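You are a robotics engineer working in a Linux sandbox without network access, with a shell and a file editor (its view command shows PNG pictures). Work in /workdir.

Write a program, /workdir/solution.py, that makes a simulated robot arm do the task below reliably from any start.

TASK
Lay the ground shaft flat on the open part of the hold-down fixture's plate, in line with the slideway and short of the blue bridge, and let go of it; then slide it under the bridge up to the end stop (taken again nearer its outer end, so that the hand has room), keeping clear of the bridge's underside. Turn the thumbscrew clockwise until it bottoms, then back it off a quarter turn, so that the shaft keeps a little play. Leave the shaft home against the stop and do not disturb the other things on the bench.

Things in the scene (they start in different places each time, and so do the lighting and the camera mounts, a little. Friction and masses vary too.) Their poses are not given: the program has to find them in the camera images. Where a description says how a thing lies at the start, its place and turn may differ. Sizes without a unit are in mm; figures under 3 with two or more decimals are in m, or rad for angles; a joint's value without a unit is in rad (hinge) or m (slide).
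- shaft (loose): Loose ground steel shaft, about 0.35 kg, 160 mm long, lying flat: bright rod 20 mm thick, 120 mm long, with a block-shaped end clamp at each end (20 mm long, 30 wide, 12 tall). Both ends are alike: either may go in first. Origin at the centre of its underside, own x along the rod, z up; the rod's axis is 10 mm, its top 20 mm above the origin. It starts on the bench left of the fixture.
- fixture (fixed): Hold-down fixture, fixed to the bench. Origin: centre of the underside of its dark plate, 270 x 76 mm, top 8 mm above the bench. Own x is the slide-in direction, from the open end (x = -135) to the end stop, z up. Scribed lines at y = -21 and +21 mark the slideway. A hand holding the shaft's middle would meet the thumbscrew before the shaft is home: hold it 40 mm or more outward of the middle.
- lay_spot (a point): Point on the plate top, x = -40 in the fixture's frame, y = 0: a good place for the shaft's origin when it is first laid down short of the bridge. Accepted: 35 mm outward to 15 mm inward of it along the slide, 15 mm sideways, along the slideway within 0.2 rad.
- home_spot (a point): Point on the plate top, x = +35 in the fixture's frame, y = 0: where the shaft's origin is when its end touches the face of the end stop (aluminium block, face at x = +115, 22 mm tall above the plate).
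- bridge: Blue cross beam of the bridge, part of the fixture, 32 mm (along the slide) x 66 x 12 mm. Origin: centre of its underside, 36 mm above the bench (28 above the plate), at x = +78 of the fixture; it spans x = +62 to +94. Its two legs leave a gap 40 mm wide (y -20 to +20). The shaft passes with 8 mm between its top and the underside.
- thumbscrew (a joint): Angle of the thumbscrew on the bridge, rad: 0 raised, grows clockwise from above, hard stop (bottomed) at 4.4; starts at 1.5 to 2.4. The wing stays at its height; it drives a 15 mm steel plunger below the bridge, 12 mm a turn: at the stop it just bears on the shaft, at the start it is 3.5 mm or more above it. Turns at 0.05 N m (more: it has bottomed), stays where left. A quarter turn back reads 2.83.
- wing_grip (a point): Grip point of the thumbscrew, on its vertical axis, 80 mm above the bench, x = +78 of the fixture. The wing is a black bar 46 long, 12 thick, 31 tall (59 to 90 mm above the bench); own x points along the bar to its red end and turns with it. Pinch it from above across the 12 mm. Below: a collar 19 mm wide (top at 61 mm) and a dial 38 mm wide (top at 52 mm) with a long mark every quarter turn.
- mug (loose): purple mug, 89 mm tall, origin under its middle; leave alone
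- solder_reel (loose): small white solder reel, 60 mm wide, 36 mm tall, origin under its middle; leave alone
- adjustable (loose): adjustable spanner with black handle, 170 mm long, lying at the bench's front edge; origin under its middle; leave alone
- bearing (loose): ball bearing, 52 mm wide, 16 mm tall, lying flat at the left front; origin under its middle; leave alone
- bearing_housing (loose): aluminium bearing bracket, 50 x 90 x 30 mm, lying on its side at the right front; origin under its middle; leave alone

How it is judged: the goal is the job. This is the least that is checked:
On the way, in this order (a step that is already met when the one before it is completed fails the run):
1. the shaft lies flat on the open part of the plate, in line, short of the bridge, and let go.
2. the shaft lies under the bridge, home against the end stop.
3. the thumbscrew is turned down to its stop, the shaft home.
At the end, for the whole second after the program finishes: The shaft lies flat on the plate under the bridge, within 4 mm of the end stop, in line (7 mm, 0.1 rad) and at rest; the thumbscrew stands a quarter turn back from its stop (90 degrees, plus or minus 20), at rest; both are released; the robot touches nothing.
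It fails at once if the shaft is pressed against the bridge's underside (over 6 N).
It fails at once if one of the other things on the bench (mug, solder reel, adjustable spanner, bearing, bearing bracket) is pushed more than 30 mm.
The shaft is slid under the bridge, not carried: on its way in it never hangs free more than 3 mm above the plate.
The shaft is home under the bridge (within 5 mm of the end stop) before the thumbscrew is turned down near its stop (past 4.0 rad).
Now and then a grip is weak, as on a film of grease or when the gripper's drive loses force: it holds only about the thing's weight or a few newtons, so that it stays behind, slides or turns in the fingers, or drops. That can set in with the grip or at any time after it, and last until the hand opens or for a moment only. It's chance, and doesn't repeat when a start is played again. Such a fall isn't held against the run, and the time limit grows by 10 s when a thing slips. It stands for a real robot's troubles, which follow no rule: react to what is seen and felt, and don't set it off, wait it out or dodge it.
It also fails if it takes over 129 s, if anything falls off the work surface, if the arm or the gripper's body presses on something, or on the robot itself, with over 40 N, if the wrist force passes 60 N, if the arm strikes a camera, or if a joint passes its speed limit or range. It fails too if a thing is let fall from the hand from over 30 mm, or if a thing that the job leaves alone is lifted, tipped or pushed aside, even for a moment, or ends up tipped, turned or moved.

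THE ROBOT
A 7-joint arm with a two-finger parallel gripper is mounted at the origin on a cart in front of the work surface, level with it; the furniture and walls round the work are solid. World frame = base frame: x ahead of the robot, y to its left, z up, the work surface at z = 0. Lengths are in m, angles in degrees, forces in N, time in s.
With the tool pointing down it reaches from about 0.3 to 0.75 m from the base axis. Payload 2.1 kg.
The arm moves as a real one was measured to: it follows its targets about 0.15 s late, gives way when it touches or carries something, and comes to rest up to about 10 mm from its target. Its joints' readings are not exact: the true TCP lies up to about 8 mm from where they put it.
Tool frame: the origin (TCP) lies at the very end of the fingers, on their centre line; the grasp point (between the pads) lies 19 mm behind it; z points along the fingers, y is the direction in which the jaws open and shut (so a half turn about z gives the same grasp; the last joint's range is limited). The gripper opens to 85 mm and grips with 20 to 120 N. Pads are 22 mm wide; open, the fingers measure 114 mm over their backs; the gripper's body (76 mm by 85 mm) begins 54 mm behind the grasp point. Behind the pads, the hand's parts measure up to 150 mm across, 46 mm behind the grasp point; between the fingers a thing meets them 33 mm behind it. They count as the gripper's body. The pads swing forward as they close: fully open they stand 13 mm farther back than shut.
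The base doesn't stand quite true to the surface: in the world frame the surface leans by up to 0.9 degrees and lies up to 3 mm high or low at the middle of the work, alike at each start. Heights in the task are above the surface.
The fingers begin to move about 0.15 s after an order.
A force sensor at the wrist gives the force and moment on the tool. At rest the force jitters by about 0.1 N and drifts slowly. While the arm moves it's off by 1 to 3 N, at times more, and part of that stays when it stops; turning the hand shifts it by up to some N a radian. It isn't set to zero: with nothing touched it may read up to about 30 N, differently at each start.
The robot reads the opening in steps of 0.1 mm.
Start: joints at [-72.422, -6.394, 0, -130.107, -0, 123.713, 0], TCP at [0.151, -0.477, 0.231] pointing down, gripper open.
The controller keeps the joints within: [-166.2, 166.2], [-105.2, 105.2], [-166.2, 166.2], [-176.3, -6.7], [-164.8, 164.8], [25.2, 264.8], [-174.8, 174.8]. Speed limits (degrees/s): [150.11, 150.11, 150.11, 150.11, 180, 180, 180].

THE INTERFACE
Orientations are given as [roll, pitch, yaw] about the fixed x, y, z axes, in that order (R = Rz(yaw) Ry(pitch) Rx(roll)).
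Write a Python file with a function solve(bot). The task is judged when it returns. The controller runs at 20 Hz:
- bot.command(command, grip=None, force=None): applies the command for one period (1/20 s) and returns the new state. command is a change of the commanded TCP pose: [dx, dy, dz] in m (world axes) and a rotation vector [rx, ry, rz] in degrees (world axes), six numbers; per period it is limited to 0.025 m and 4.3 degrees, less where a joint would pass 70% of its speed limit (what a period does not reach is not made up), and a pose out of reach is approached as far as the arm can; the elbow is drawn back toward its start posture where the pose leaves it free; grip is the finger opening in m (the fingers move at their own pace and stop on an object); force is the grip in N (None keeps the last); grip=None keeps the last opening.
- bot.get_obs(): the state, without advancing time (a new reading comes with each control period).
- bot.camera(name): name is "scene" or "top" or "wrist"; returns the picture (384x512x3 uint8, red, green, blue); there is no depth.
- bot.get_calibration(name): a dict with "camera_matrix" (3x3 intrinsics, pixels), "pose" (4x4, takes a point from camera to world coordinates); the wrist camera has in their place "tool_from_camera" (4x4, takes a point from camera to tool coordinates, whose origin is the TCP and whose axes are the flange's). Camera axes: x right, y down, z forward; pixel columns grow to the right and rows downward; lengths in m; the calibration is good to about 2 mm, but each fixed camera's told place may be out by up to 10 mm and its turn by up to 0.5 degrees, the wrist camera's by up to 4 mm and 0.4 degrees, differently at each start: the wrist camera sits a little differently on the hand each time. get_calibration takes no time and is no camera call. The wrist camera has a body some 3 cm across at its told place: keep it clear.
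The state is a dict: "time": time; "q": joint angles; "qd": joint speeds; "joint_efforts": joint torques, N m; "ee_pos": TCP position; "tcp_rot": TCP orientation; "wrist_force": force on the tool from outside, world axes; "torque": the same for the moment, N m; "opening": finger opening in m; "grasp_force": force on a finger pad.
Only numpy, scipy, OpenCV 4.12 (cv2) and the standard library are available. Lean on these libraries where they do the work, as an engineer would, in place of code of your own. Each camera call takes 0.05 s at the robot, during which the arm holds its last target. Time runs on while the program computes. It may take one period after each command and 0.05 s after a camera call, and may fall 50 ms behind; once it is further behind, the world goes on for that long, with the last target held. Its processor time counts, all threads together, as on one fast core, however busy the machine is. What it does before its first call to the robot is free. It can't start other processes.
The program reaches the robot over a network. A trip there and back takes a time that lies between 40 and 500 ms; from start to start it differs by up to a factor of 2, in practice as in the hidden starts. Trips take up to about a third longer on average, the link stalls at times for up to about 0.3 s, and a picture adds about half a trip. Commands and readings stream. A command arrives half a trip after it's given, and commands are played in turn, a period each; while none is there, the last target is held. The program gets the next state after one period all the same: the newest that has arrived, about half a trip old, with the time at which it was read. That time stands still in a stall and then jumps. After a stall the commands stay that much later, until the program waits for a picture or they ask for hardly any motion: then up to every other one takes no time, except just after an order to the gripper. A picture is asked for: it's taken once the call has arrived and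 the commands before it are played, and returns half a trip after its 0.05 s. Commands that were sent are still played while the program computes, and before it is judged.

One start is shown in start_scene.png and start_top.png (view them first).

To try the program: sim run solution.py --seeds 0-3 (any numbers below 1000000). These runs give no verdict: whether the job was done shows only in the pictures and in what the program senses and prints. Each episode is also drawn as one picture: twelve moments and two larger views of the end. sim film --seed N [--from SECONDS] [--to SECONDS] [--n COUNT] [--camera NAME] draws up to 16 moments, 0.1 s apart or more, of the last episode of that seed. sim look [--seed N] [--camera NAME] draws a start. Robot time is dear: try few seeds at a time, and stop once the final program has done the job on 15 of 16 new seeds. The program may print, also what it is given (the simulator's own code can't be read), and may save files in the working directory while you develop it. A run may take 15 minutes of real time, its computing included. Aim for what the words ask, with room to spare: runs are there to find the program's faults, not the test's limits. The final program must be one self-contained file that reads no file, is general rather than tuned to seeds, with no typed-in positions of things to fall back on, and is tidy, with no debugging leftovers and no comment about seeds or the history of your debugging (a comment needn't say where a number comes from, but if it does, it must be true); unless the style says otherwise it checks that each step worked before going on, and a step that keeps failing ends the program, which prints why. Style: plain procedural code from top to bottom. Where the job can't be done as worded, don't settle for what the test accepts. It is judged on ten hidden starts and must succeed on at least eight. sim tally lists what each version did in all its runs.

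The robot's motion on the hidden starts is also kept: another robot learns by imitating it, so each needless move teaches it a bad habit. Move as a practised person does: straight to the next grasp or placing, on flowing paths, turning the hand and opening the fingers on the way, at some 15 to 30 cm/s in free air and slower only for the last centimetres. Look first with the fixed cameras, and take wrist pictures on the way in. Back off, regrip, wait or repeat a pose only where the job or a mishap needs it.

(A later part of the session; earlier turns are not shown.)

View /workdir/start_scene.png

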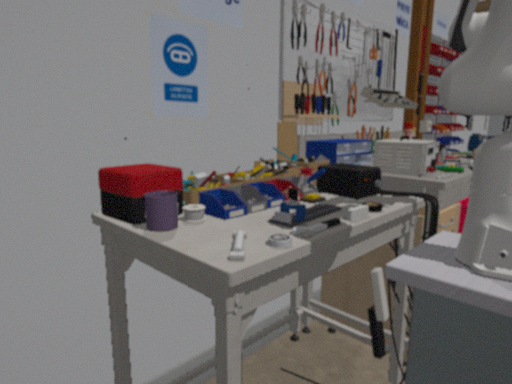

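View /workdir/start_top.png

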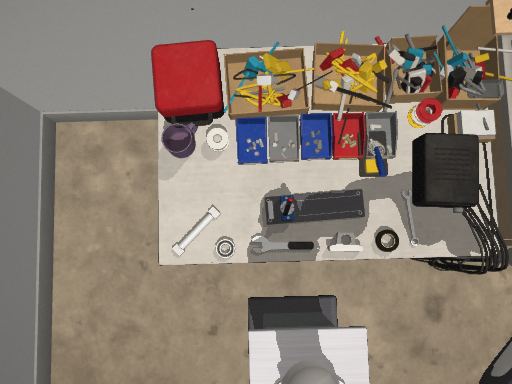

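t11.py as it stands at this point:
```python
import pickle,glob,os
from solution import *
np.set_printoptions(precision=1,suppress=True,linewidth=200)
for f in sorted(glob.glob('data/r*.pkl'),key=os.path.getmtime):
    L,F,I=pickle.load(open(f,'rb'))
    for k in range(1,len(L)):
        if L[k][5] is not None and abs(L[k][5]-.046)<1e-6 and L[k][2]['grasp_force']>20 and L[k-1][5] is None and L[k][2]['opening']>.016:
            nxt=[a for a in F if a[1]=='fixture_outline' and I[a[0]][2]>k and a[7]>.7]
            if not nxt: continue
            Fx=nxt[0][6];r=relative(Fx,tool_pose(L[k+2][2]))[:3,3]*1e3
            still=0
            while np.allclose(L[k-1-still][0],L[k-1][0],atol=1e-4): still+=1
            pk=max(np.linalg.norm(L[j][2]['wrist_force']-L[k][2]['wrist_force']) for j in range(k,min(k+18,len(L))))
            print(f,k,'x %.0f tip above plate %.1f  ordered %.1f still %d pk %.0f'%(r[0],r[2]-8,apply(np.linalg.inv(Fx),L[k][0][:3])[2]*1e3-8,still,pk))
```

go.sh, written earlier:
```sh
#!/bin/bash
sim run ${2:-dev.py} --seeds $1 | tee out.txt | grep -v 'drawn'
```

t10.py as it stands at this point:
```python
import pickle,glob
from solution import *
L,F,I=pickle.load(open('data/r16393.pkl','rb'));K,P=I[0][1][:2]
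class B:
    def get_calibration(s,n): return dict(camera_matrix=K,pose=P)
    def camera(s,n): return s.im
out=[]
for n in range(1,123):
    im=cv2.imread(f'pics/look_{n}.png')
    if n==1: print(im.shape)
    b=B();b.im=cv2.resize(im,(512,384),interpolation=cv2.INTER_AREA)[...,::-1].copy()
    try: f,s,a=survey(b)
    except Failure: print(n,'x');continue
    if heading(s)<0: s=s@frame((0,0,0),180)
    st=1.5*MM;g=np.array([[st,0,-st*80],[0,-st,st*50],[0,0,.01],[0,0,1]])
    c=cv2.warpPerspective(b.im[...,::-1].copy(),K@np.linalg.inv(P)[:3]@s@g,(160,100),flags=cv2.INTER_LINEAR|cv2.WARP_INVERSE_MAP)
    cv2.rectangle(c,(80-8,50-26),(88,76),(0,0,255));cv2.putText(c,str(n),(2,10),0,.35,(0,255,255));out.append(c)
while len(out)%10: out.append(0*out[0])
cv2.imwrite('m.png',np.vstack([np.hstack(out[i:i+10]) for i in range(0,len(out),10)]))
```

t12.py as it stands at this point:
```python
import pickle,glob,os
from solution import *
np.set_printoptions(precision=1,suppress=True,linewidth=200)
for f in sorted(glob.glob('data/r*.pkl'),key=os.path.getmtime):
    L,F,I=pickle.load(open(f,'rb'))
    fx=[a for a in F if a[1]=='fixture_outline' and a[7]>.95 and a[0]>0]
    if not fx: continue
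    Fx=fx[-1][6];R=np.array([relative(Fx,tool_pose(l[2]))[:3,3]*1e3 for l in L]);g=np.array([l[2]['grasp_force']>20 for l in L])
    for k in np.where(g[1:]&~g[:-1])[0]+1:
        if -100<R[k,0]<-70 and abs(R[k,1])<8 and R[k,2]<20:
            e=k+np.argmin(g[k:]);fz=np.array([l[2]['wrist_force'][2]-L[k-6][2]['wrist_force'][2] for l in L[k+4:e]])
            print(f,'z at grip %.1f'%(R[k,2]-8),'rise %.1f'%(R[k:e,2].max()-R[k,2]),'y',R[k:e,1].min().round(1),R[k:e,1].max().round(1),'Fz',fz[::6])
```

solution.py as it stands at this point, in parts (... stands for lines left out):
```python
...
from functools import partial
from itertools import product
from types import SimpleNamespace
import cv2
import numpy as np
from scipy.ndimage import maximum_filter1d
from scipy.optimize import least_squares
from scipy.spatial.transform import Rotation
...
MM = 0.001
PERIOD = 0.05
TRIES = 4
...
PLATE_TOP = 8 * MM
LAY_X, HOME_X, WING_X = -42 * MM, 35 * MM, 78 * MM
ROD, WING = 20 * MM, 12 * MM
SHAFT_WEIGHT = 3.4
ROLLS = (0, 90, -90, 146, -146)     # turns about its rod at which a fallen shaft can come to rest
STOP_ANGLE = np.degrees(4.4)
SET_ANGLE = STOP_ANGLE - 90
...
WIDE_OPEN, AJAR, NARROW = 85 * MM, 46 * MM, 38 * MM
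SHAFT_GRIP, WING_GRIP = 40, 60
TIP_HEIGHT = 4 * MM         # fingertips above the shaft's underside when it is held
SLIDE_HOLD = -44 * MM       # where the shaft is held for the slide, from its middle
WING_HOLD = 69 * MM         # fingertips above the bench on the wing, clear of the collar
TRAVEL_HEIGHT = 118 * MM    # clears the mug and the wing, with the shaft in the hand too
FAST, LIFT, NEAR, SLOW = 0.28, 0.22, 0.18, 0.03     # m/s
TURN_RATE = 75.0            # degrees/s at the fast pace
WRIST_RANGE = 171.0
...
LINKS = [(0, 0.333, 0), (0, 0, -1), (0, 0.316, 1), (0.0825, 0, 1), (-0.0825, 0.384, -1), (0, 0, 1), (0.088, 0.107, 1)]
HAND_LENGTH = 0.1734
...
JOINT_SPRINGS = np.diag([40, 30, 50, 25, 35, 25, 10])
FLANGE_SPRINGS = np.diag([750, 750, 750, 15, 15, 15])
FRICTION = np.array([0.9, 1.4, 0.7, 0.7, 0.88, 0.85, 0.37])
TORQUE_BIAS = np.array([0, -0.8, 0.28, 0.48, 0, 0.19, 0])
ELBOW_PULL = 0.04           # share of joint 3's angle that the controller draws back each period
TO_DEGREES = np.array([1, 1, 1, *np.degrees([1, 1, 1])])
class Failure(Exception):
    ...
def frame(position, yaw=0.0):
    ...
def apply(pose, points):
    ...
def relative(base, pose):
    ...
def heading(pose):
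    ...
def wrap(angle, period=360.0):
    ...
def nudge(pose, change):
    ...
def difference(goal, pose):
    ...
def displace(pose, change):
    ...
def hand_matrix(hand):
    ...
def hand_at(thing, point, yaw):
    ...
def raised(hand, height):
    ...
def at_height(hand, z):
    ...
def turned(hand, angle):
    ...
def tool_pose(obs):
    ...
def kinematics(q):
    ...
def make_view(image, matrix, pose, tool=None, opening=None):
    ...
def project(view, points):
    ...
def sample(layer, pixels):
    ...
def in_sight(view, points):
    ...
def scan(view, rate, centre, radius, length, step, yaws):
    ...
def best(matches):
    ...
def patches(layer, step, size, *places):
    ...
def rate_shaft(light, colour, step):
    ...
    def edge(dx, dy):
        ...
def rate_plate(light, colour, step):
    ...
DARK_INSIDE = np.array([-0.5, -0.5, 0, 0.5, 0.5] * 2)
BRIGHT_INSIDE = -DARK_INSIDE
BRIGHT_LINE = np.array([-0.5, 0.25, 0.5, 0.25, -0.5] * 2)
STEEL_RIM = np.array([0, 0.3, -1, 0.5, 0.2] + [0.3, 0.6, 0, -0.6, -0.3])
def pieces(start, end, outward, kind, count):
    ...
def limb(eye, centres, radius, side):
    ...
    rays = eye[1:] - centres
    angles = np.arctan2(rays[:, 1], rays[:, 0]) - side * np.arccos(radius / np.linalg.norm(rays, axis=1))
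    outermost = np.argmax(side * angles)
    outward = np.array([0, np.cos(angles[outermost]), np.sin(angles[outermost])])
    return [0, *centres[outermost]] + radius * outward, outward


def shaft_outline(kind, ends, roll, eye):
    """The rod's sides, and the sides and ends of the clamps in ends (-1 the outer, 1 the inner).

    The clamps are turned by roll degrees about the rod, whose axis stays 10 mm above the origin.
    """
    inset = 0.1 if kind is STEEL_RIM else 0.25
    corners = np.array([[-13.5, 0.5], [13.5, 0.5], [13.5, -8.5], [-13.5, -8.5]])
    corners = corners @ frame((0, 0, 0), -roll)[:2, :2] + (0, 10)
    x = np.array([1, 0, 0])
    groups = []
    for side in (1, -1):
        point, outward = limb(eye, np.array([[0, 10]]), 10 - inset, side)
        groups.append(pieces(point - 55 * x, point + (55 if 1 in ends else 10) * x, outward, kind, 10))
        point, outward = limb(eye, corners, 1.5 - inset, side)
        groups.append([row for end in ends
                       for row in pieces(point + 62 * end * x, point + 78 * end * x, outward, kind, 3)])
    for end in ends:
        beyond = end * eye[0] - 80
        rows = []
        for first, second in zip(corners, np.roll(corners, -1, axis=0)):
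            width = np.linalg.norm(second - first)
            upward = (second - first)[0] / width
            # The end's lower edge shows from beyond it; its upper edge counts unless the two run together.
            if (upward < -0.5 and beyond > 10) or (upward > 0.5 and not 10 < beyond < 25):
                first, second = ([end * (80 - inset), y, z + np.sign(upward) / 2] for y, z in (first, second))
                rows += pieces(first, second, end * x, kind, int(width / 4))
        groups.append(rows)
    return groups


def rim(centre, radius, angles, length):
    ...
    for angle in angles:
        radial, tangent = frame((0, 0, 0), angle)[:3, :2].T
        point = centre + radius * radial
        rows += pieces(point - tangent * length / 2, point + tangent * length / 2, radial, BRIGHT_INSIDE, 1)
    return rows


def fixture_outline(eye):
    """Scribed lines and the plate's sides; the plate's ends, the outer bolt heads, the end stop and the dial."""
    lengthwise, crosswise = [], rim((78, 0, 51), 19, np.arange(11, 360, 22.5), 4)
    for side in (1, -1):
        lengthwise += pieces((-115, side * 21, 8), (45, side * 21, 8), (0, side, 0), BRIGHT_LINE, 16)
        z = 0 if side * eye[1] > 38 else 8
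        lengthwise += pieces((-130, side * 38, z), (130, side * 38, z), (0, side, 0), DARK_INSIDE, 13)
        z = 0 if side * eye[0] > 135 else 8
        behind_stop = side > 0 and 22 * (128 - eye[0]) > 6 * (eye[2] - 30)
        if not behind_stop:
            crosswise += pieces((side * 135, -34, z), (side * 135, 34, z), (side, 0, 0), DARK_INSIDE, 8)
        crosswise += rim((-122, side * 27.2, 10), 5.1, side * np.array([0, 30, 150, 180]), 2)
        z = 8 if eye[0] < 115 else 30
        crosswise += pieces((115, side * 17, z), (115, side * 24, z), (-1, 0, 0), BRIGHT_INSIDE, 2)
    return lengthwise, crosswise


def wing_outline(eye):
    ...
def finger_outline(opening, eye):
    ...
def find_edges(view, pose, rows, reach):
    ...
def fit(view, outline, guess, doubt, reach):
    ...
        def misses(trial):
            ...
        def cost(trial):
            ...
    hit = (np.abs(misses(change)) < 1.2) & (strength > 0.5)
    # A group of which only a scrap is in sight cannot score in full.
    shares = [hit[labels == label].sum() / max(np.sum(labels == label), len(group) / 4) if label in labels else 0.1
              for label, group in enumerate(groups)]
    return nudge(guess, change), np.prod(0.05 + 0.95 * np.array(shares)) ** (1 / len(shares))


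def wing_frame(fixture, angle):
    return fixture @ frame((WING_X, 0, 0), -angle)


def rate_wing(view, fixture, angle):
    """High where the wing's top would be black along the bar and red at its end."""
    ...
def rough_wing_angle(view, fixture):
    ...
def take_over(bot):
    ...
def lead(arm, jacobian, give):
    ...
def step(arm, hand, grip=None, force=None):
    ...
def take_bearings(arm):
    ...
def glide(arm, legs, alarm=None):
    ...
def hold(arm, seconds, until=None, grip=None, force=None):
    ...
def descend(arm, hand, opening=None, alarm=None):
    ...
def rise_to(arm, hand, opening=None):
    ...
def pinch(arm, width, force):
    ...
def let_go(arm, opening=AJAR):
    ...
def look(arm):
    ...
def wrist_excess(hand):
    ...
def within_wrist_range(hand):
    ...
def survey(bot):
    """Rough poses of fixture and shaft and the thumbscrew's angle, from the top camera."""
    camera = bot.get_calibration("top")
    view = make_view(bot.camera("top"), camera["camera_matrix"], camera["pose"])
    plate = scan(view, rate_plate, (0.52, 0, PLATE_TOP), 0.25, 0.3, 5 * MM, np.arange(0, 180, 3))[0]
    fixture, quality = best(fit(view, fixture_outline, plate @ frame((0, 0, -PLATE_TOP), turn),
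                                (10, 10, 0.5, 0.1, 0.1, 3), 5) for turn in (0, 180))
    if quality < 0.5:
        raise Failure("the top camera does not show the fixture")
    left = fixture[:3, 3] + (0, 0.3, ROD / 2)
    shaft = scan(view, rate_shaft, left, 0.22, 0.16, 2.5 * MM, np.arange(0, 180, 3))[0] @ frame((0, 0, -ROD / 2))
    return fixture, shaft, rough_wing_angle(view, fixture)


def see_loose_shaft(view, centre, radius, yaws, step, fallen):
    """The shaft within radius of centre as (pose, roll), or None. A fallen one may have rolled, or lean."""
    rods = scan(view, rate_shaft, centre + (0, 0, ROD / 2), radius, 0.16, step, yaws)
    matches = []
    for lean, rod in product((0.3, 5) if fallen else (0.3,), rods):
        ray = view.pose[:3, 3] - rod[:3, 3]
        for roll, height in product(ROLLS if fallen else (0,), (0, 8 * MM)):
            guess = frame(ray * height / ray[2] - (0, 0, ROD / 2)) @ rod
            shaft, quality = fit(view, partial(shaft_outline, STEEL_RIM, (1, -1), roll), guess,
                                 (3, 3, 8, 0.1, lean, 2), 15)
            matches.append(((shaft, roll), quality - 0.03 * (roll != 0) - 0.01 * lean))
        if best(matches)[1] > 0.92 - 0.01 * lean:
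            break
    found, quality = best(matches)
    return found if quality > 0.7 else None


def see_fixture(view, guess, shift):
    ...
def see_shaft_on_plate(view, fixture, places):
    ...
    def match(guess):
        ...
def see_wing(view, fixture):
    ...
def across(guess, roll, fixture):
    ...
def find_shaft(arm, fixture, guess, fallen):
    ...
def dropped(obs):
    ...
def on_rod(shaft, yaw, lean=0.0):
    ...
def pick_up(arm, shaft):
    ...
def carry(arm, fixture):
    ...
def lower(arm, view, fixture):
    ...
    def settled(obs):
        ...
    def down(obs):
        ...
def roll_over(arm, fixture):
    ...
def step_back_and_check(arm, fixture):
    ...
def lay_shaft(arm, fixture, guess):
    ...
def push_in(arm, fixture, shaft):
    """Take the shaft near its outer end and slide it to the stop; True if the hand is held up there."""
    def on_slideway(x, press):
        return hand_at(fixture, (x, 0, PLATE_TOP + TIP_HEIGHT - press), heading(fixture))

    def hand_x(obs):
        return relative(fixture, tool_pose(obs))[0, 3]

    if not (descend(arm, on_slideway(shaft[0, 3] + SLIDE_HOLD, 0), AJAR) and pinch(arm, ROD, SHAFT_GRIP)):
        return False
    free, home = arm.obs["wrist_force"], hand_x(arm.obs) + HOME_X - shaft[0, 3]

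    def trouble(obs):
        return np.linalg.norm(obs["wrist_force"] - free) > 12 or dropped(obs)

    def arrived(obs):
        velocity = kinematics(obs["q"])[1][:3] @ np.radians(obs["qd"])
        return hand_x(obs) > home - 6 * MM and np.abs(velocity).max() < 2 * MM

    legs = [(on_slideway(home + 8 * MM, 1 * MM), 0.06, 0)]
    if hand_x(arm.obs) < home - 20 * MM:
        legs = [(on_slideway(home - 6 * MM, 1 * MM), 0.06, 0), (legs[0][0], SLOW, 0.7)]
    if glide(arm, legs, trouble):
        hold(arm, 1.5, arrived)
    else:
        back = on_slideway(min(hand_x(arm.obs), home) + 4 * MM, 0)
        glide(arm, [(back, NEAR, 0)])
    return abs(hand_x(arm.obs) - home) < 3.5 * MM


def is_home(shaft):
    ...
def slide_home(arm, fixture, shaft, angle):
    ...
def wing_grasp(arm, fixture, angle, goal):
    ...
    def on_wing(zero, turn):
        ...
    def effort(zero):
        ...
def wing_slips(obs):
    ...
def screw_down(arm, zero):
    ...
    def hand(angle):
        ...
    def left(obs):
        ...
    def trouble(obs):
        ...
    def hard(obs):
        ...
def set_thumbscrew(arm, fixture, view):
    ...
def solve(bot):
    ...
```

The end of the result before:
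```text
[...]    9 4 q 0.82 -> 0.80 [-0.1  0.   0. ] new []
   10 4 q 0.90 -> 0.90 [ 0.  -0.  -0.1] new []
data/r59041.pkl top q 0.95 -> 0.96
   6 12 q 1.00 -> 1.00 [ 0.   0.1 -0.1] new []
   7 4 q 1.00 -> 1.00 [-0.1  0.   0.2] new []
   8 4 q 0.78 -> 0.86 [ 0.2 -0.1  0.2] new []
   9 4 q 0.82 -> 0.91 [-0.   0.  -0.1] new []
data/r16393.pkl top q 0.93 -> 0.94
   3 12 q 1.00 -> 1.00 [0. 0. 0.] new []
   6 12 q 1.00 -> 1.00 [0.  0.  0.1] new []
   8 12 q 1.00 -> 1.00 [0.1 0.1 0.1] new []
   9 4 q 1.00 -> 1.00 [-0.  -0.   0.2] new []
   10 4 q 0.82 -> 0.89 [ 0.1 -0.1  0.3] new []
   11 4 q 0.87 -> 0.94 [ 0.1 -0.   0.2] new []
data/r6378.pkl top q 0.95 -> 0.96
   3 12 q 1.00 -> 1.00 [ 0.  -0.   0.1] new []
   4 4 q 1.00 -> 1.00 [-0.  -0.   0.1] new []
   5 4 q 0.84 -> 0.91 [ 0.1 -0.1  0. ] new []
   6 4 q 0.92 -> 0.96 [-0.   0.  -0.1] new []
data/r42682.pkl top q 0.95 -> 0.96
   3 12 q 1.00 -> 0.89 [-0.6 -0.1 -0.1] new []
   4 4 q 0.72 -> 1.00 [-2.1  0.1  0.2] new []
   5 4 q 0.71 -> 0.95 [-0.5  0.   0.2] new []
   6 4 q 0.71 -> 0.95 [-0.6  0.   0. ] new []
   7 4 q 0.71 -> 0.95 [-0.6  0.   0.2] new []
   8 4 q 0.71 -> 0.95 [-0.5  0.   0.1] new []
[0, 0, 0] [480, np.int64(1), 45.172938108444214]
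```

```bash
cd /workdir && python3 - <<'E'
s=open('solution.py').read()
s=s.replace('''        hold(arm, 1.5, arrived)
    else:
''','''        hold(arm, 1.5, lambda obs: arrived(obs) or trouble(obs))
    if trouble(arm.obs):
''')
open('solution.py','w').write(s)
E
cat > t16.py <<'E'
import pickle
import solution as S,old as O
from solution import *
L,F,I=pickle.load(open('data/r16393.pkl','rb'));K,P=I[0][1][:2]
class B:
    def get_calibration(s,n): return dict(camera_matrix=K,pose=P)
    def camera(s,n): return s.im
d=[]
for n in range(1,123):
    if n in(9,10):continue
    b=B();b.im=cv2.imread(f'pics/look_{n}.png')[...,::-1].copy()
    a,c=S.survey(b),O.survey(b);v=make_view(b.im,K,P)
    qs=[fit(v,fixture_outline,a[0]@frame((0,0,0),t),(10,10,.5,.1,.1,3),5)[1] for t in (0,180)]
    d.append((np.linalg.norm(a[0][:3,3]-c[0][:3,3])*1e3,abs(wrap(heading(a[0])-heading(c[0]))),abs(a[2]-c[2]),qs[0],qs[0]-qs[1],heading(a[0])))
d=np.array(d);print(d.min(0),d.max(0))
# shaft fits, old against new
import glob
for f in glob.glob('data/r*.pkl'):
    L,F,I=pickle.load(open(f,'rb'))
    for i,name,args,g,do,re,Pp,q in F:
        if name!='fixture_outline' and q>.7 and (name!='shaft_outline' or len(args)==3):
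            v=make_view(I[i][0],*I[i][1])
            q1=S.fit(v,partial(getattr(S,name),*args),g,do,re)[1];q0=O.fit(v,partial(getattr(O,name),*args),g,do,re)[1]
            if abs(q1-q0)>.02: print(f,i,name,q0,q1)
E
python3 t16.py; awk 'length>120{print FNR": "length}' solution.py; sim run solution.py --seeds 308 | grep -v drawn
```

```text
[6.58550390e-03 2.10836979e-04 0.00000000e+00 8.53682324e-01
 3.63111656e-02 7.74778836e+01] [1.32799411e+00 1.02246627e-01 9.00000000e+00 9.70126878e-01
 2.20039749e-01 1.03672263e+02]
seed 308: ran (34.92 s, 0.7 s of it while the program computed)
  peaks (forces smoothed over 0.04 s; joint_speed as a share of its limit): {'wrist_N': 13.36, 'joint_speed': 0.48}
  printed:
    done: the shaft is home and the thumbscrew stands 90 degrees back from its stop
1 run
```

```bash
cd /workdir && python3 - <<'E'
s=open('solution.py').read()
s=s.replace('''    fixture, quality = best(fit(view, fixture_outline, plate @ frame((0, 0, -PLATE_TOP), turn),
                                (10, 10, 0.5, 0.1, 0.1, 3), 5) for turn in (0, 180))
''','''    guess = max((plate @ frame((0, 0, -PLATE_TOP), turn) for turn in (0, 180)), key=partial(rate_bridge, view))
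    fixture, quality = fit(view, fixture_outline, guess, (10, 10, 0.5, 0.1, 0.1, 3), 5)
''')
s=s.replace('''def wing_frame(''','''def rate_bridge(view, fixture):
    """High where the two ends of the bridge's beam would be blue."""
    top = np.array([[x, y, 48] for x in (68, 78, 88) for y in (-28, -23, 23, 28)]) * MM
    rgb = sample(view.rgb, project(view, apply(fixture, top))) + 12
    return np.mean(np.log(rgb[:, 2] / rgb[:, 0]))


def wing_frame(''')
open('solution.py','w').write(s)
t=open('t16.py').read()
t=t[:t.index('# shaft fits')].replace("qs[0]-qs[1]","rate_bridge(v,a[0])-rate_bridge(v,a[0]@frame((0,0,0),180))")
open('t16.py','w').write(t)
E
python3 t16.py
```

```text
[6.58550390e-03 2.10836979e-04 0.00000000e+00 8.53682324e-01
 2.07470447e-01 7.74778836e+01] [1.32799411e+00 1.02246627e-01 9.00000000e+00 9.70126878e-01
 8.58184934e-01 1.03672263e+02]
```

```bash
cd /workdir && cat > t17.py <<'E'
import pickle
from solution import *
np.set_printoptions(precision=2,suppress=True,linewidth=200)
L,F,I=pickle.load(open('data/r16393.pkl','rb'));K,P=I[0][1][:2]
d=[];out=[]
for n in range(1,123):
    if n in(9,10):continue
    im=cv2.imread(f'pics/look_{n}.png')[...,::-1].copy();v=make_view(im,K,P)
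    p=scan(v, rate_plate, (0.52, 0, PLATE_TOP), 0.25, 0.3, 5 * MM, np.arange(0, 180, 3))[0]
    r=[rate_bridge(v,p@frame((0,0,-PLATE_TOP),t)) for t in(0,180)];d.append((r[0]-r[1],*r,n))
    if r[0]-r[1]<.4:
        c=np.int32(project(v,p[:3,3]));out.append(cv2.resize(im[c[1]-30:c[1]+30,c[0]-70:c[0]+70,::-1],None,fx=4,fy=4))
print(np.array(sorted(d))[:8],np.median(d,0));cv2.imwrite('m2.png',np.vstack(out[:5]))
E
python3 t17.py
```

```text
[[ 0.13  0.17  0.04 13.  ]
 [ 0.16  0.24  0.08 67.  ]
 [ 0.22  0.23  0.01 37.  ]
 [ 0.23  0.25  0.02 88.  ]
 [ 0.24  0.2  -0.04 73.  ]
 [ 0.26  0.28  0.02 57.  ]
 [ 0.26  0.25 -0.01 81.  ]
 [ 0.28  0.31  0.03 65.  ]] [ 0.51  0.55  0.03 62.5 ]
```

View /workdir/m2.png

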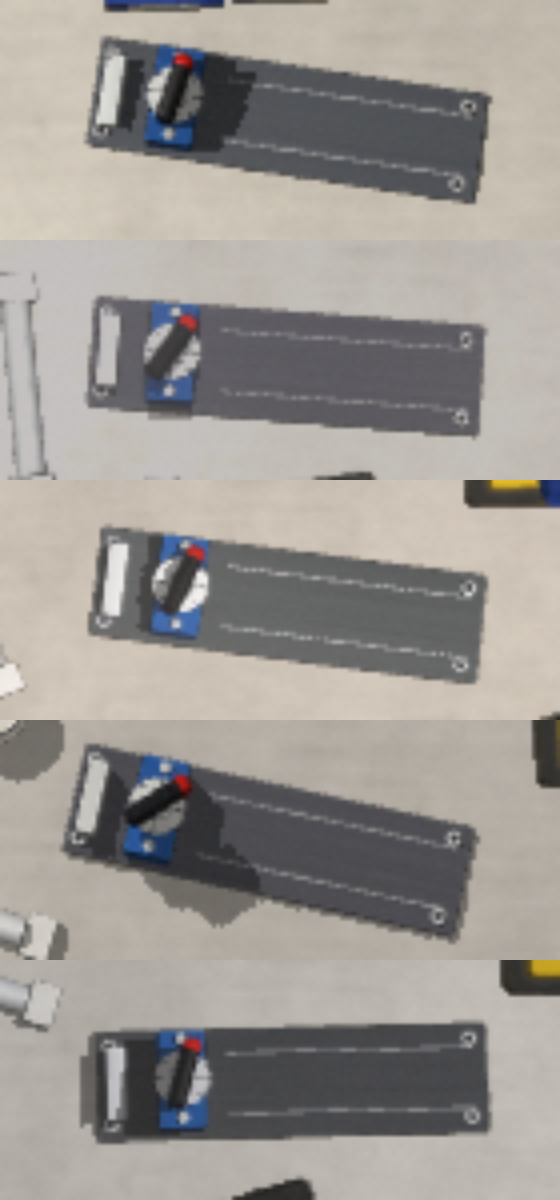

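```bash
cd /workdir && python3 - <<'E'
s=open('solution.py').read()
old=s[s.index("def rate_bridge"):s.index("def wing_frame")]
s=s.replace(old,'''def rate_bridge(view, fixture):
    """High where the bridge's beam would show blue round the thumbscrew."""
    top = np.array([[x, y, 48] for x in range(64, 93, 4) for y in range(-30, 31, 4)]) * MM
    rgb = sample(view.rgb, project(view, apply(fixture, top))) + 12
    return np.percentile(np.log(rgb[:, 2] / rgb[:, 0]), 85)


''')
open('solution.py','w').write(s)
E
sed -i 's/;cv2.imwrite.*$//' t17.py; python3 t17.py; python3 t16.py; sim run solution.py --seeds 400-403 | grep -v drawn
```

```text
[[ 0.4   0.44  0.04 74.  ]
 [ 0.41  0.46  0.05 87.  ]
 [ 0.42  0.39 -0.03 73.  ]
 [ 0.51  0.53  0.02 37.  ]
 [ 0.52  0.49 -0.03 36.  ]
 [ 0.52  0.59  0.07 44.  ]
 [ 0.53  0.54  0.02 27.  ]
 [ 0.53  0.57  0.04  6.  ]] [ 0.9   0.94  0.04 62.5 ]
[6.58550390e-03 2.10836979e-04 0.00000000e+00 8.53682324e-01
 4.17008936e-01 7.74778836e+01] [1.32799411e+00 1.02246627e-01 9.00000000e+00 9.70126878e-01
 1.13779521e+00 1.03672263e+02]
seed 400: ran (33.27 s, 0.77 s of it while the program computed)
  peaks (forces smoothed over 0.04 s; joint_speed as a share of its limit): {'wrist_N': 13.42, 'joint_speed': 0.42}
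  printed:
    done: the shaft is home and the thumbscrew stands 89 degrees back from its stop
seed 401: ran (39.13 s, 1.42 s of it while the program computed)
  peaks (forces smoothed over 0.04 s; joint_speed as a share of its limit): {'wrist_N': 12.29, 'joint_speed': 0.41}
  printed:
    the shaft does not lie flat on the slideway yet; taking it again
    done: the shaft is home and the thumbscrew stands 89 degrees back from its stop
seed 402: ran (35.44 s, 0.7 s of it while the program computed)
  peaks (forces smoothed over 0.04 s; joint_speed as a share of its limit): {'wrist_N': 11.84, 'joint_speed': 0.4}
  printed:
    done: the shaft is home and the thumbscrew stands 90 degrees back from its stop
seed 403: ran (35.01 s, 0.66 s of it while the program computed)
  peaks (forces smoothed over 0.04 s; joint_speed as a share of its limit): {'wrist_N': 7.61, 'joint_speed': 0.55}
  printed:
    done: the shaft is home and the thumbscrew stands 90 degrees back from its stop
4 run
```

```bash
cd /workdir && sim film --seed 401 --from 5.5 --to 15 --n 16 --camera wrist; sim tally | tail -3
```

```text
picture: /workdir/pics/part_1_401.png
version 18, solution.py: 10 runs, on seeds 300-309; peak wrist force 19 N, highest fall 0 mm, largest shift of a thing to be left alone 0 mm
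version 19, solution.py: 1 runs, on seeds 308; peak wrist force 13 N, highest fall 0 mm, largest shift of a thing to be left alone 0 mm
version 20, solution.py as it stands: 4 runs, on seeds 400-403; peak wrist force 13 N, highest fall 3 mm, largest shift of a thing to be left alone 0 mm
```

View /workdir/pics/part_1_401.png

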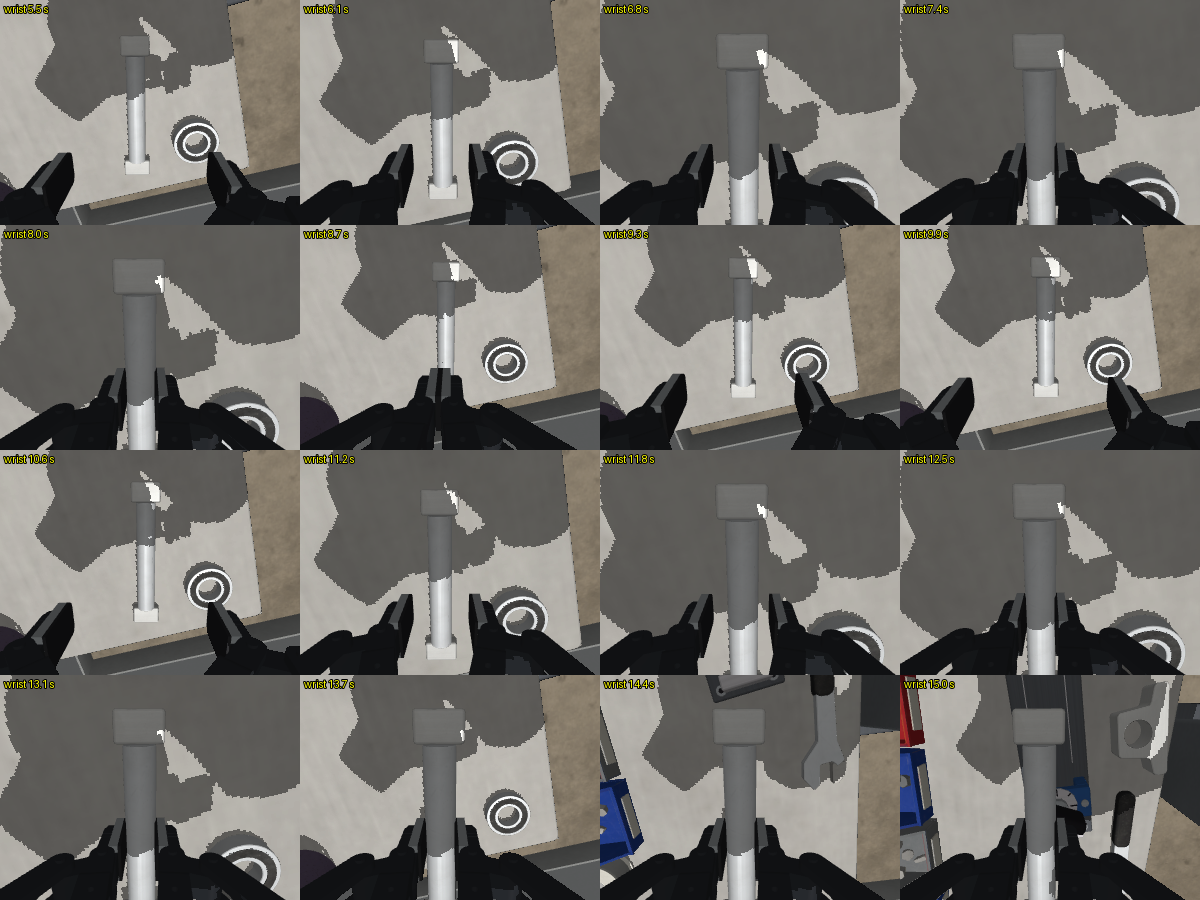

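```bash
cd /workdir && sim run solution.py --seeds 404-409 | grep -v drawn
```

```text
seed 404: ran (34.28 s, 0.91 s of it while the program computed)
  peaks (forces smoothed over 0.04 s; joint_speed as a share of its limit): {'wrist_N': 10.41, 'joint_speed': 0.57}
  printed:
    done: the shaft is home and the thumbscrew stands 90 degrees back from its stop
seed 405: ran (38.28 s, 1.23 s of it while the program computed)
  peaks (forces smoothed over 0.04 s; joint_speed as a share of its limit): {'wrist_N': 7.9, 'joint_speed': 0.58}
  printed:
    the shaft is not seen to be home; looking at the slideway
    done: the shaft is home and the thumbscrew stands 90 degrees back from its stop
seed 406: ran (31.94 s, 0.83 s of it while the program computed)
  peaks (forces smoothed over 0.04 s; joint_speed as a share of its limit): {'wrist_N': 14.23, 'joint_speed': 0.41}
  printed:
    done: the shaft is home and the thumbscrew stands 90 degrees back from its stop
seed 407: ran (35.53 s, 0.89 s of it while the program computed)
  peaks (forces smoothed over 0.04 s; joint_speed as a share of its limit): {'wrist_N': 8.11, 'joint_speed': 0.4}
  printed:
    done: the shaft is home and the thumbscrew stands 90 degrees back from its stop
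seed 408: ran (33.69 s, 0.57 s of it while the program computed)
  peaks (forces smoothed over 0.04 s; joint_speed as a share of its limit): {'wrist_N': 12.44, 'joint_speed': 0.4}
  printed:
    done: the shaft is home and the thumbscrew stands 89 degrees back from its stop
seed 409: ran (41.91 s, 1.52 s of it while the program computed)
  peaks (forces smoothed over 0.04 s; joint_speed as a share of its limit): {'wrist_N': 10.43, 'joint_speed': 0.55}
  printed:
    the shaft does not lie flat on the slideway yet; taking it again
    done: the shaft is home and the thumbscrew stands 90 degrees back from its stop
6 run
```

```bash
cd /workdir && sim film --seed 405 --from 15 --to 30 --n 16 --camera wrist; sim film --seed 409 --from 5.5 --to 20 --n 16 --camera wrist; sim tally | tail -1
```

```text
picture: /workdir/pics/part_2_405.png
picture: /workdir/pics/part_3_409.png
version 20, solution.py as it stands: 10 runs, on seeds 400-409; peak wrist force 14 N, highest fall 3 mm, largest shift of a thing to be left alone 0 mm
```

View /workdir/pics/part_2_405.png

View /workdir/pics/part_3_409.png

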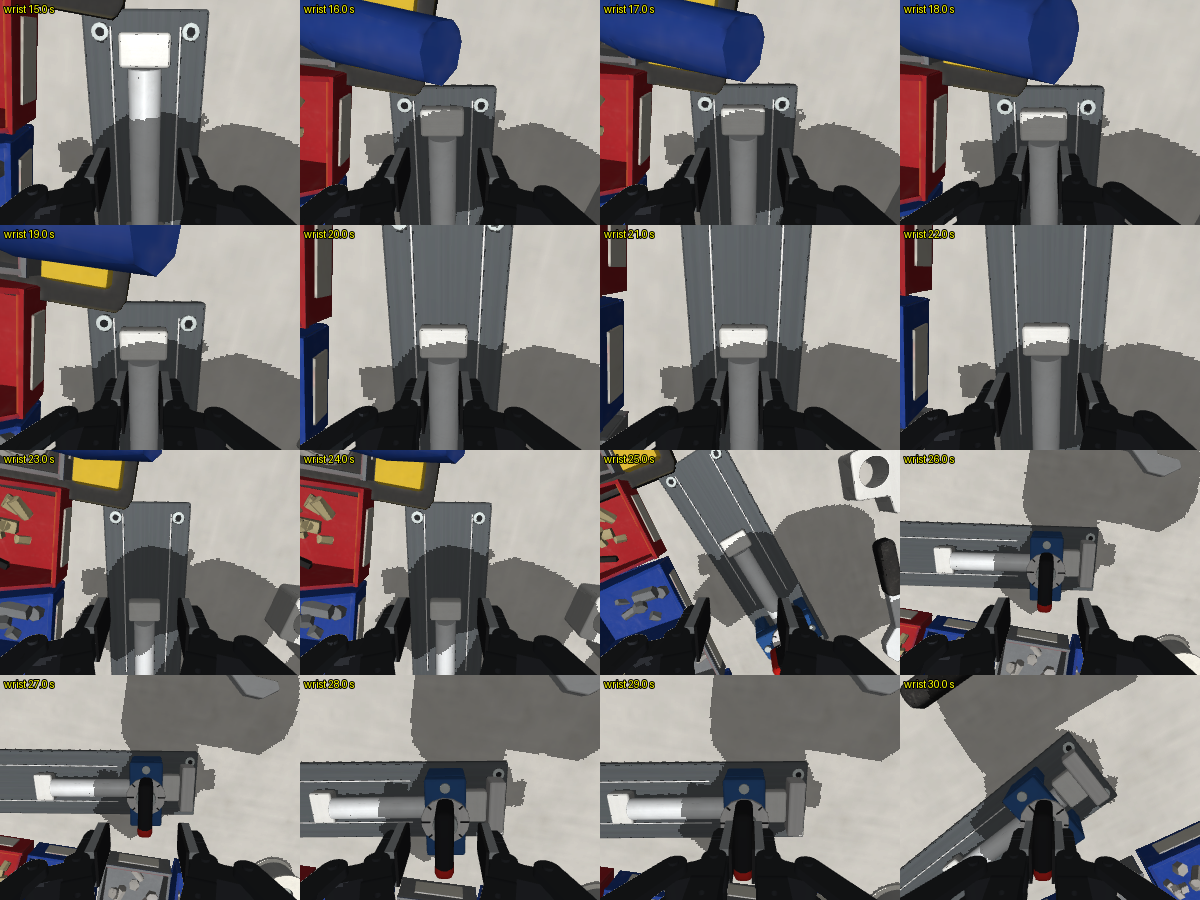

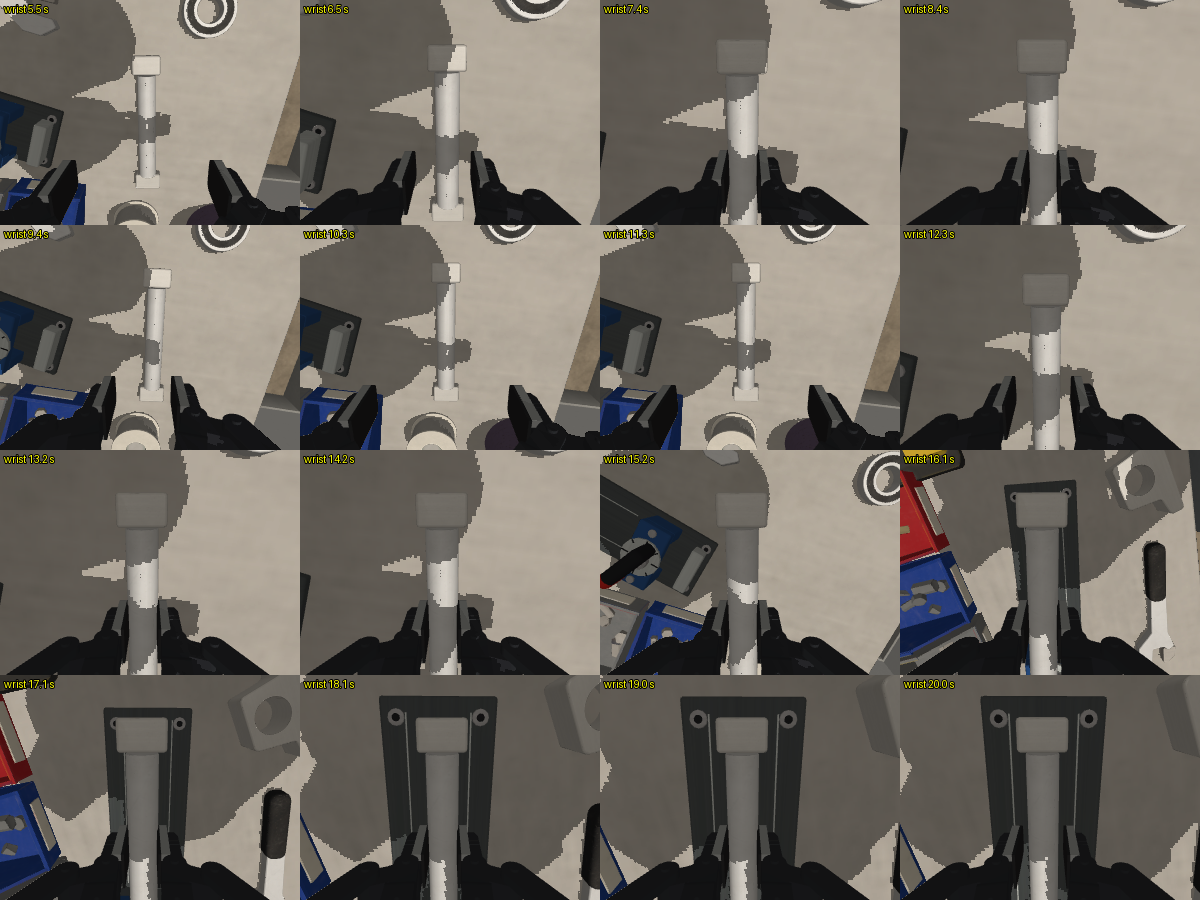

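```bash
cd /workdir && cat solution.py wrap.py > dev.py; ./go.sh 409; t=$(grep -o 'tag [0-9]*' out.txt | cut -d' ' -f2); python3 rep.py $t; ./go.sh 405; t=$(grep -o 'tag [0-9]*' out.txt | cut -d' ' -f2); python3 rep.py $t 4 300 400; python3 t11.py | tail -4
```

```text
seed 409: ran (35.73 s, 0.95 s of it while the program computed)
  peaks (forces smoothed over 0.04 s; joint_speed as a share of its limit): {'wrist_N': 6.78, 'joint_speed': 0.55}
  printed:
    found 0 [0.5206 0.2448 0.0063] 73
    done: the shaft is home and the thumbscrew stands 90 degrees back from its stop
    tag 88407
1 run
0 0 fixture  q=0.96 [505.8   6.4   0. ] [-0.  -0.  77.7] moved [-1.7  0.3  0. ]
1 73 finger_  q=1.00 [ 4.  -1.7 -0.6] [0.  0.  0.1] moved [ 4.  -1.7 -0.6]
2 73 shaft_o 0 q=1.00 [520.6 244.8   6.3] [-0.  -0.3  6.7] moved [-2.7  0.2  6.3]
3 175 fixture  q=1.00 [522.1   5.8   4.6] [-0.  -0.  77.7] moved [-5.   0.6 -1.8]
3 175 shaft_o 0 q=1.00 [512.8 -45.5  71.2] [-0.4  0.8 77.8] moved [-2.9  0.1 -0.6]
4 245 fixture  q=1.00 [521.4   6.4   4.7] [-0.1 -0.3 77.7] moved [0.5 0.8 0.2]
4 245 shaft_o 0 q=1.00 [513.5 -33.8  13. ] [-0.1 -0.2 77.9] moved [ 1.1 -0.8  0.5]
5 391 fixture  q=0.85 [521.7   6.1   5. ] [-0.5 -0.3 77.4] moved [ 7.7 -0.4  0.3]
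5 391 shaft_o 0 q=1.00 [528.9  39.1  13.4] [-0.5 -0.3 77.5] moved [-1.2  0.1  0.2]
5 391 wing_ou  q=1.00 [538.4  81.9   5.4] [  0.5  -0.3 -35.9] moved [ 0.  -0.4  0. ]
6 581 fixture  q=0.85 [520.9   6.4   4.8] [-0.6 -0.4 77.4] moved [ 0.1  0.9 -0.2]
6 581 wing_ou  q=1.00 [538.1  82.5   5.4] [  0.7   0.2 -84.7] moved [ 0.   0.2 -0. ]
grip 113 7.5 err(tool) [-0.5  0.4 -1.1  0.1 -0.1 -0.1] dF [ 0.5 -0.  -0.8] op 18.2
free 224 13.8 err(tool) [ 1.2  0.2 -0.9 -0.   0.1 -0.1] dF [-0.3  0.3  0.1] op 18.2
grip 278 17.3 err(tool) [ 0.9  0.  -0.6 -0.1  0.  -0.2] dF [ 0.6 -0.4 -2.1] op 18.2
free 342 20.6 err(tool) [-7.5 -0.3 -2.   0.1 -0.1 -0.1] dF [-1.4 -6.1  1.3] op 18.2
grip 430 25.8 err(tool) [ 1.3  0.1 -0.1 -0.1  0.3 -0. ] dF [ 2.6  0.1 -6.2] op 10.8
free 558 32.2 err(tool) [ 1.3 -0.6 -0.4 -0.2  0.4  0.4] dF [  3.    0.3 -10.4] op 11.3
seed 405: ran (35.99 s, 0.8 s of it while the program computed)
  peaks (forces smoothed over 0.04 s; joint_speed as a share of its limit): {'wrist_N': 11.96, 'joint_speed': 0.59}
  printed:
    found 0 [0.4945 0.2888 0.0062] 75
    done: the shaft is home and the thumbscrew stands 90 degrees back from its stop
    tag 67069
1 run
0 0 fixture  q=0.96 [519.3 -53.1   0. ] [ 0.  -0.  99.1] moved [-3.  -6.6  0. ]
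1 75 finger_  q=1.00 [ 0.4 -2.  -1.4] [0.  0.  0.2] moved [ 0.4 -2.  -1.4]
2 75 shaft_o 0 q=1.00 [494.5 288.8   6.2] [-0.  -0.1 -9.6] moved [-1.1 -0.   6.2]
3 184 fixture  q=0.83 [526.7 -39.8   4.5] [-0.1 -0.  99. ] moved [-4.2  5.3 -1.7]
3 184 shaft_o 0 q=1.00 [541.3 -92.   69.4] [-0.1  0.  98.9] moved [-2.8  0.  -1.6]
4 263 fixture  q=0.94 [526.6 -39.4   5. ] [-0.1 -0.4 99. ] moved [0.4 0.1 0.2]
4 263 shaft_o 0 q=1.00 [532.9 -80.6  12.8] [-0.1 -0.4 99. ] moved [0.4 0.1 0.1]
5 410 fixture  q=0.88 [525.6 -39.5   4.2] [-0.1 -0.2 99. ] moved [ 0.   1.  -0.8]
5 410 shaft_o 0 q=1.00 [522.3  -5.7  12.2] [-0.1 -0.1 99.6] moved [-1.  -2.  -0.1]
5 410 wing_ou  q=1.00 [513.4  37.6   4.3] [ 0.1 -0.1  7.8] moved [-0.   0.1 -0. ]
6 598 fixture  q=0.89 [525.4 -39.2   4.8] [-0.4  0.  99.1] moved [0.4 0.1 0.6]
6 598 wing_ou  q=1.00 [513.1  37.8   4.4] [  0.4  -0.2 -63.4] moved [-0. -0. -0.]
grip 116 7.3 err(tool) [-0.7  0.7 -0.9  0.  -0.1 -0. ] dF [-0.1 -0.3 -0.3] op 18.2
free 242 14.5 err(tool) [ 1.1 -0.5  1.   0.   0.1 -0.1] dF [-0.2  0.3 -1. ] op 18.2
grip 293 17.7 err(tool) [ 0.5  0.5  0.3 -0.   0.2 -0.1] dF [ 0.5 -0.7 -1.6] op 18.4
free 355 20.8 err(tool) [-6.6  1.8 -0.7 -0.3 -0.2 -0.1] dF [ 1.  -5.1  0.9] op 18.4
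grip 445 26.1 err(tool) [-1.   0.1  0.  -0.   0.2  0.1] dF [ 3.6 -0.6 -5.7] op 10.8
free 574 32.5 err(tool) [-1.8  0.  -0.3  0.2 -0.   0.5] dF [-2.6 -0.   2.8] op 10.8
300 18.01 [ 539.8 -123.1   16.4   99. ] err [ 1.5 -0.5  0.   0.2 -0.1  0.1] F [ 0.1 -0.3  1.7] -0.39 op 18.4 40 q7 -113
304 18.23 [ 538.9 -117.3   16.4   99. ] err [ 2.4 -6.3  0.1  0.2 -0.1  0.1] F [ 0.1 -0.4  1.7] -0.38 op 18.4 40 q7 -113
308 18.43 [ 537.2 -106.5   16.3   99. ] err [  4.1 -17.1   0.2   0.2  -0.1   0.1] F [ 0.  -0.3  1.7] -0.40 op 18.4 40 q7 -113
312 18.62 [535.3 -94.9  16.2  99. ] err [  5.9 -28.6   0.2   0.2  -0.1   0.1] F [ 0.2 -2.2  1.5] -0.38 op 18.4 40 q7 -113
316 18.83 [533.5 -83.2  16.1  99. ] err [  7.3 -33.5   0.4   0.1  -0.1   0.1] F [ 0.9 -2.3  1.6] -0.40 op 18.4 40 q7 -112
320 19.02 [531.7 -71.6  16.   99. ] err [  7.6 -31.9   0.5   0.1  -0.1   0.2] F [ 0.6 -2.   1.1] -0.39 op 18.4 40 q7 -111
324 19.20 [529.9 -60.4  15.9  99. ] err [  7.5 -33.    0.6   0.1  -0.1   0.2] F [ 0.9 -2.2  0.9] -0.40 op 18.4 40 q7 -110
328 19.43 [528.4 -50.8  15.9  99. ] err [  6.9 -29.9   0.6   0.1  -0.1   0.2] F [ 0.5 -2.   1.2] -0.39 op 18.4 40 q7 -108
332 19.62 [527.4 -44.4  15.9  99. ] err [  6.1 -24.5   0.6   0.1  -0.1   0.2] F [ 0.6 -2.   1.4] -0.39 op 18.4 40 q7 -107
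336 19.82 [526.8 -40.7  16.   99. ] err [  4.9 -17.6   0.7   0.1  -0.1   0.2] F [ 1.  -2.4  1.3] -0.39 op 18.4 40 q7 -106
340 20.00 [526.7 -40.2  16.   99. ] err [ 3.5 -9.9  0.7  0.1 -0.1  0.2] F [ 0.8 -1.8  1.6] -0.41 op 18.4 40 q7 -105
344 20.18 [526.7 -40.2  16.   99. ] err [ 2.9 -6.4  0.7 -0.  -0.2  0.2] F [ 1.6 -4.1  0.5] -0.38 op 18.4 40 q7 -104
348 20.43 [526.7 -40.2  16.   99. ] err [ 2.8 -6.3  0.7 -0.1 -0.3  0.1] F [ 1.7 -5.9  0.9] -0.35 op 18.4 40 q7 -104
352 20.62 [526.7 -40.2  16.   99. ] err [ 2.9 -6.3  0.7 -0.1 -0.3  0.1] F [ 1.7 -5.9  0.8] -0.34 op 18.4 40 q7 -104
356 20.82 [526.7 -40.2  16.   99. ] err [ 1.8 -4.6  0.  -0.1 -0.2  0.2] F [ 1.1 -1.4 -0.5] -0.39 op 30.3 0 q7 -104
360 21.02 [526.7 -40.2  19.5  99. ] err [ 0.6 -0.6 -4.3  0.1 -0.   0.6] F [ 0.6 -1.2 -0.1] -0.38 op 46.0 0 q7 -104
364 21.21 [526.7 -40.2  48.4  99. ] err [  0.7  -0.6 -33.2   0.1  -0.    0.6] F [ 0.7 -1.2 -0.1] -0.41 op 46.0 0 q7 -104
368 21.43 [526.7 -40.1  91.   98.8] err [  0.7  -0.7 -75.8   0.1  -0.    0.7] F [ 0.7 -0.9 -0.2] -0.39 op 46.0 0 q7 -104
372 21.62 [526.2 -36.9 120.   95.1] err [   3.5   -4.1 -100.1    0.    -0.4    4.4] F [ 0.8 -0.9 -1.2] -0.39 op 46.0 0 q7 -104
376 21.82 [524.6 -27.2 123.5  83.8] err [  6.4 -14.3 -75.1  -0.1  -0.4  15.7] F [ 0.6 -0.2 -1.4] -0.41 op 46.0 0 q7 -104
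380 22.02 [522.6 -14.4 123.5  69. ] err [  9.4 -27.2 -25.   -0.2  -0.6  30.3] F [ 0.9 -0.4  1.3] -0.39 op 46.0 0 q7 -104
384 22.20 [520.5  -1.5 123.5  54. ] err [  8.  -37.2   3.5  -0.1  -0.4  41.6] F [ 0.4 -1.3  1.2] -0.41 op 46.0 0 q7 -100
388 22.39 [518.5  11.4 123.5  39. ] err [  6.2 -39.2   3.7   0.1   0.   47. ] F [ 0.9 -1.5  0.9] -0.42 op 46.0 0 q7 -89
392 22.61 [516.5  24.2 123.5  24.1] err [  5.1 -36.6  -0.2   0.2   0.2  46.9] F [ 0.1 -1.   0.1] -0.43 op 46.0 0 q7 -72
396 22.83 [514.9  33.9 123.5  12.8] err [  6.4 -31.7  -1.2   0.1  -0.   41.5] F [-0.  -0.9  0. ] -0.41 op 46.0 0 q7 -54
data/r88407.pkl 213 x -38 tip above plate 4.9  ordered 4.0 still 19 pk 1
data/r88407.pkl 330 x -7 tip above plate 4.7  ordered 2.7 still 6 pk 5
data/r67069.pkl 229 x -38 tip above plate 4.1  ordered 5.0 still 1 pk 2
data/r67069.pkl 344 x -7 tip above plate 4.5  ordered 3.8 still 6 pk 4
```

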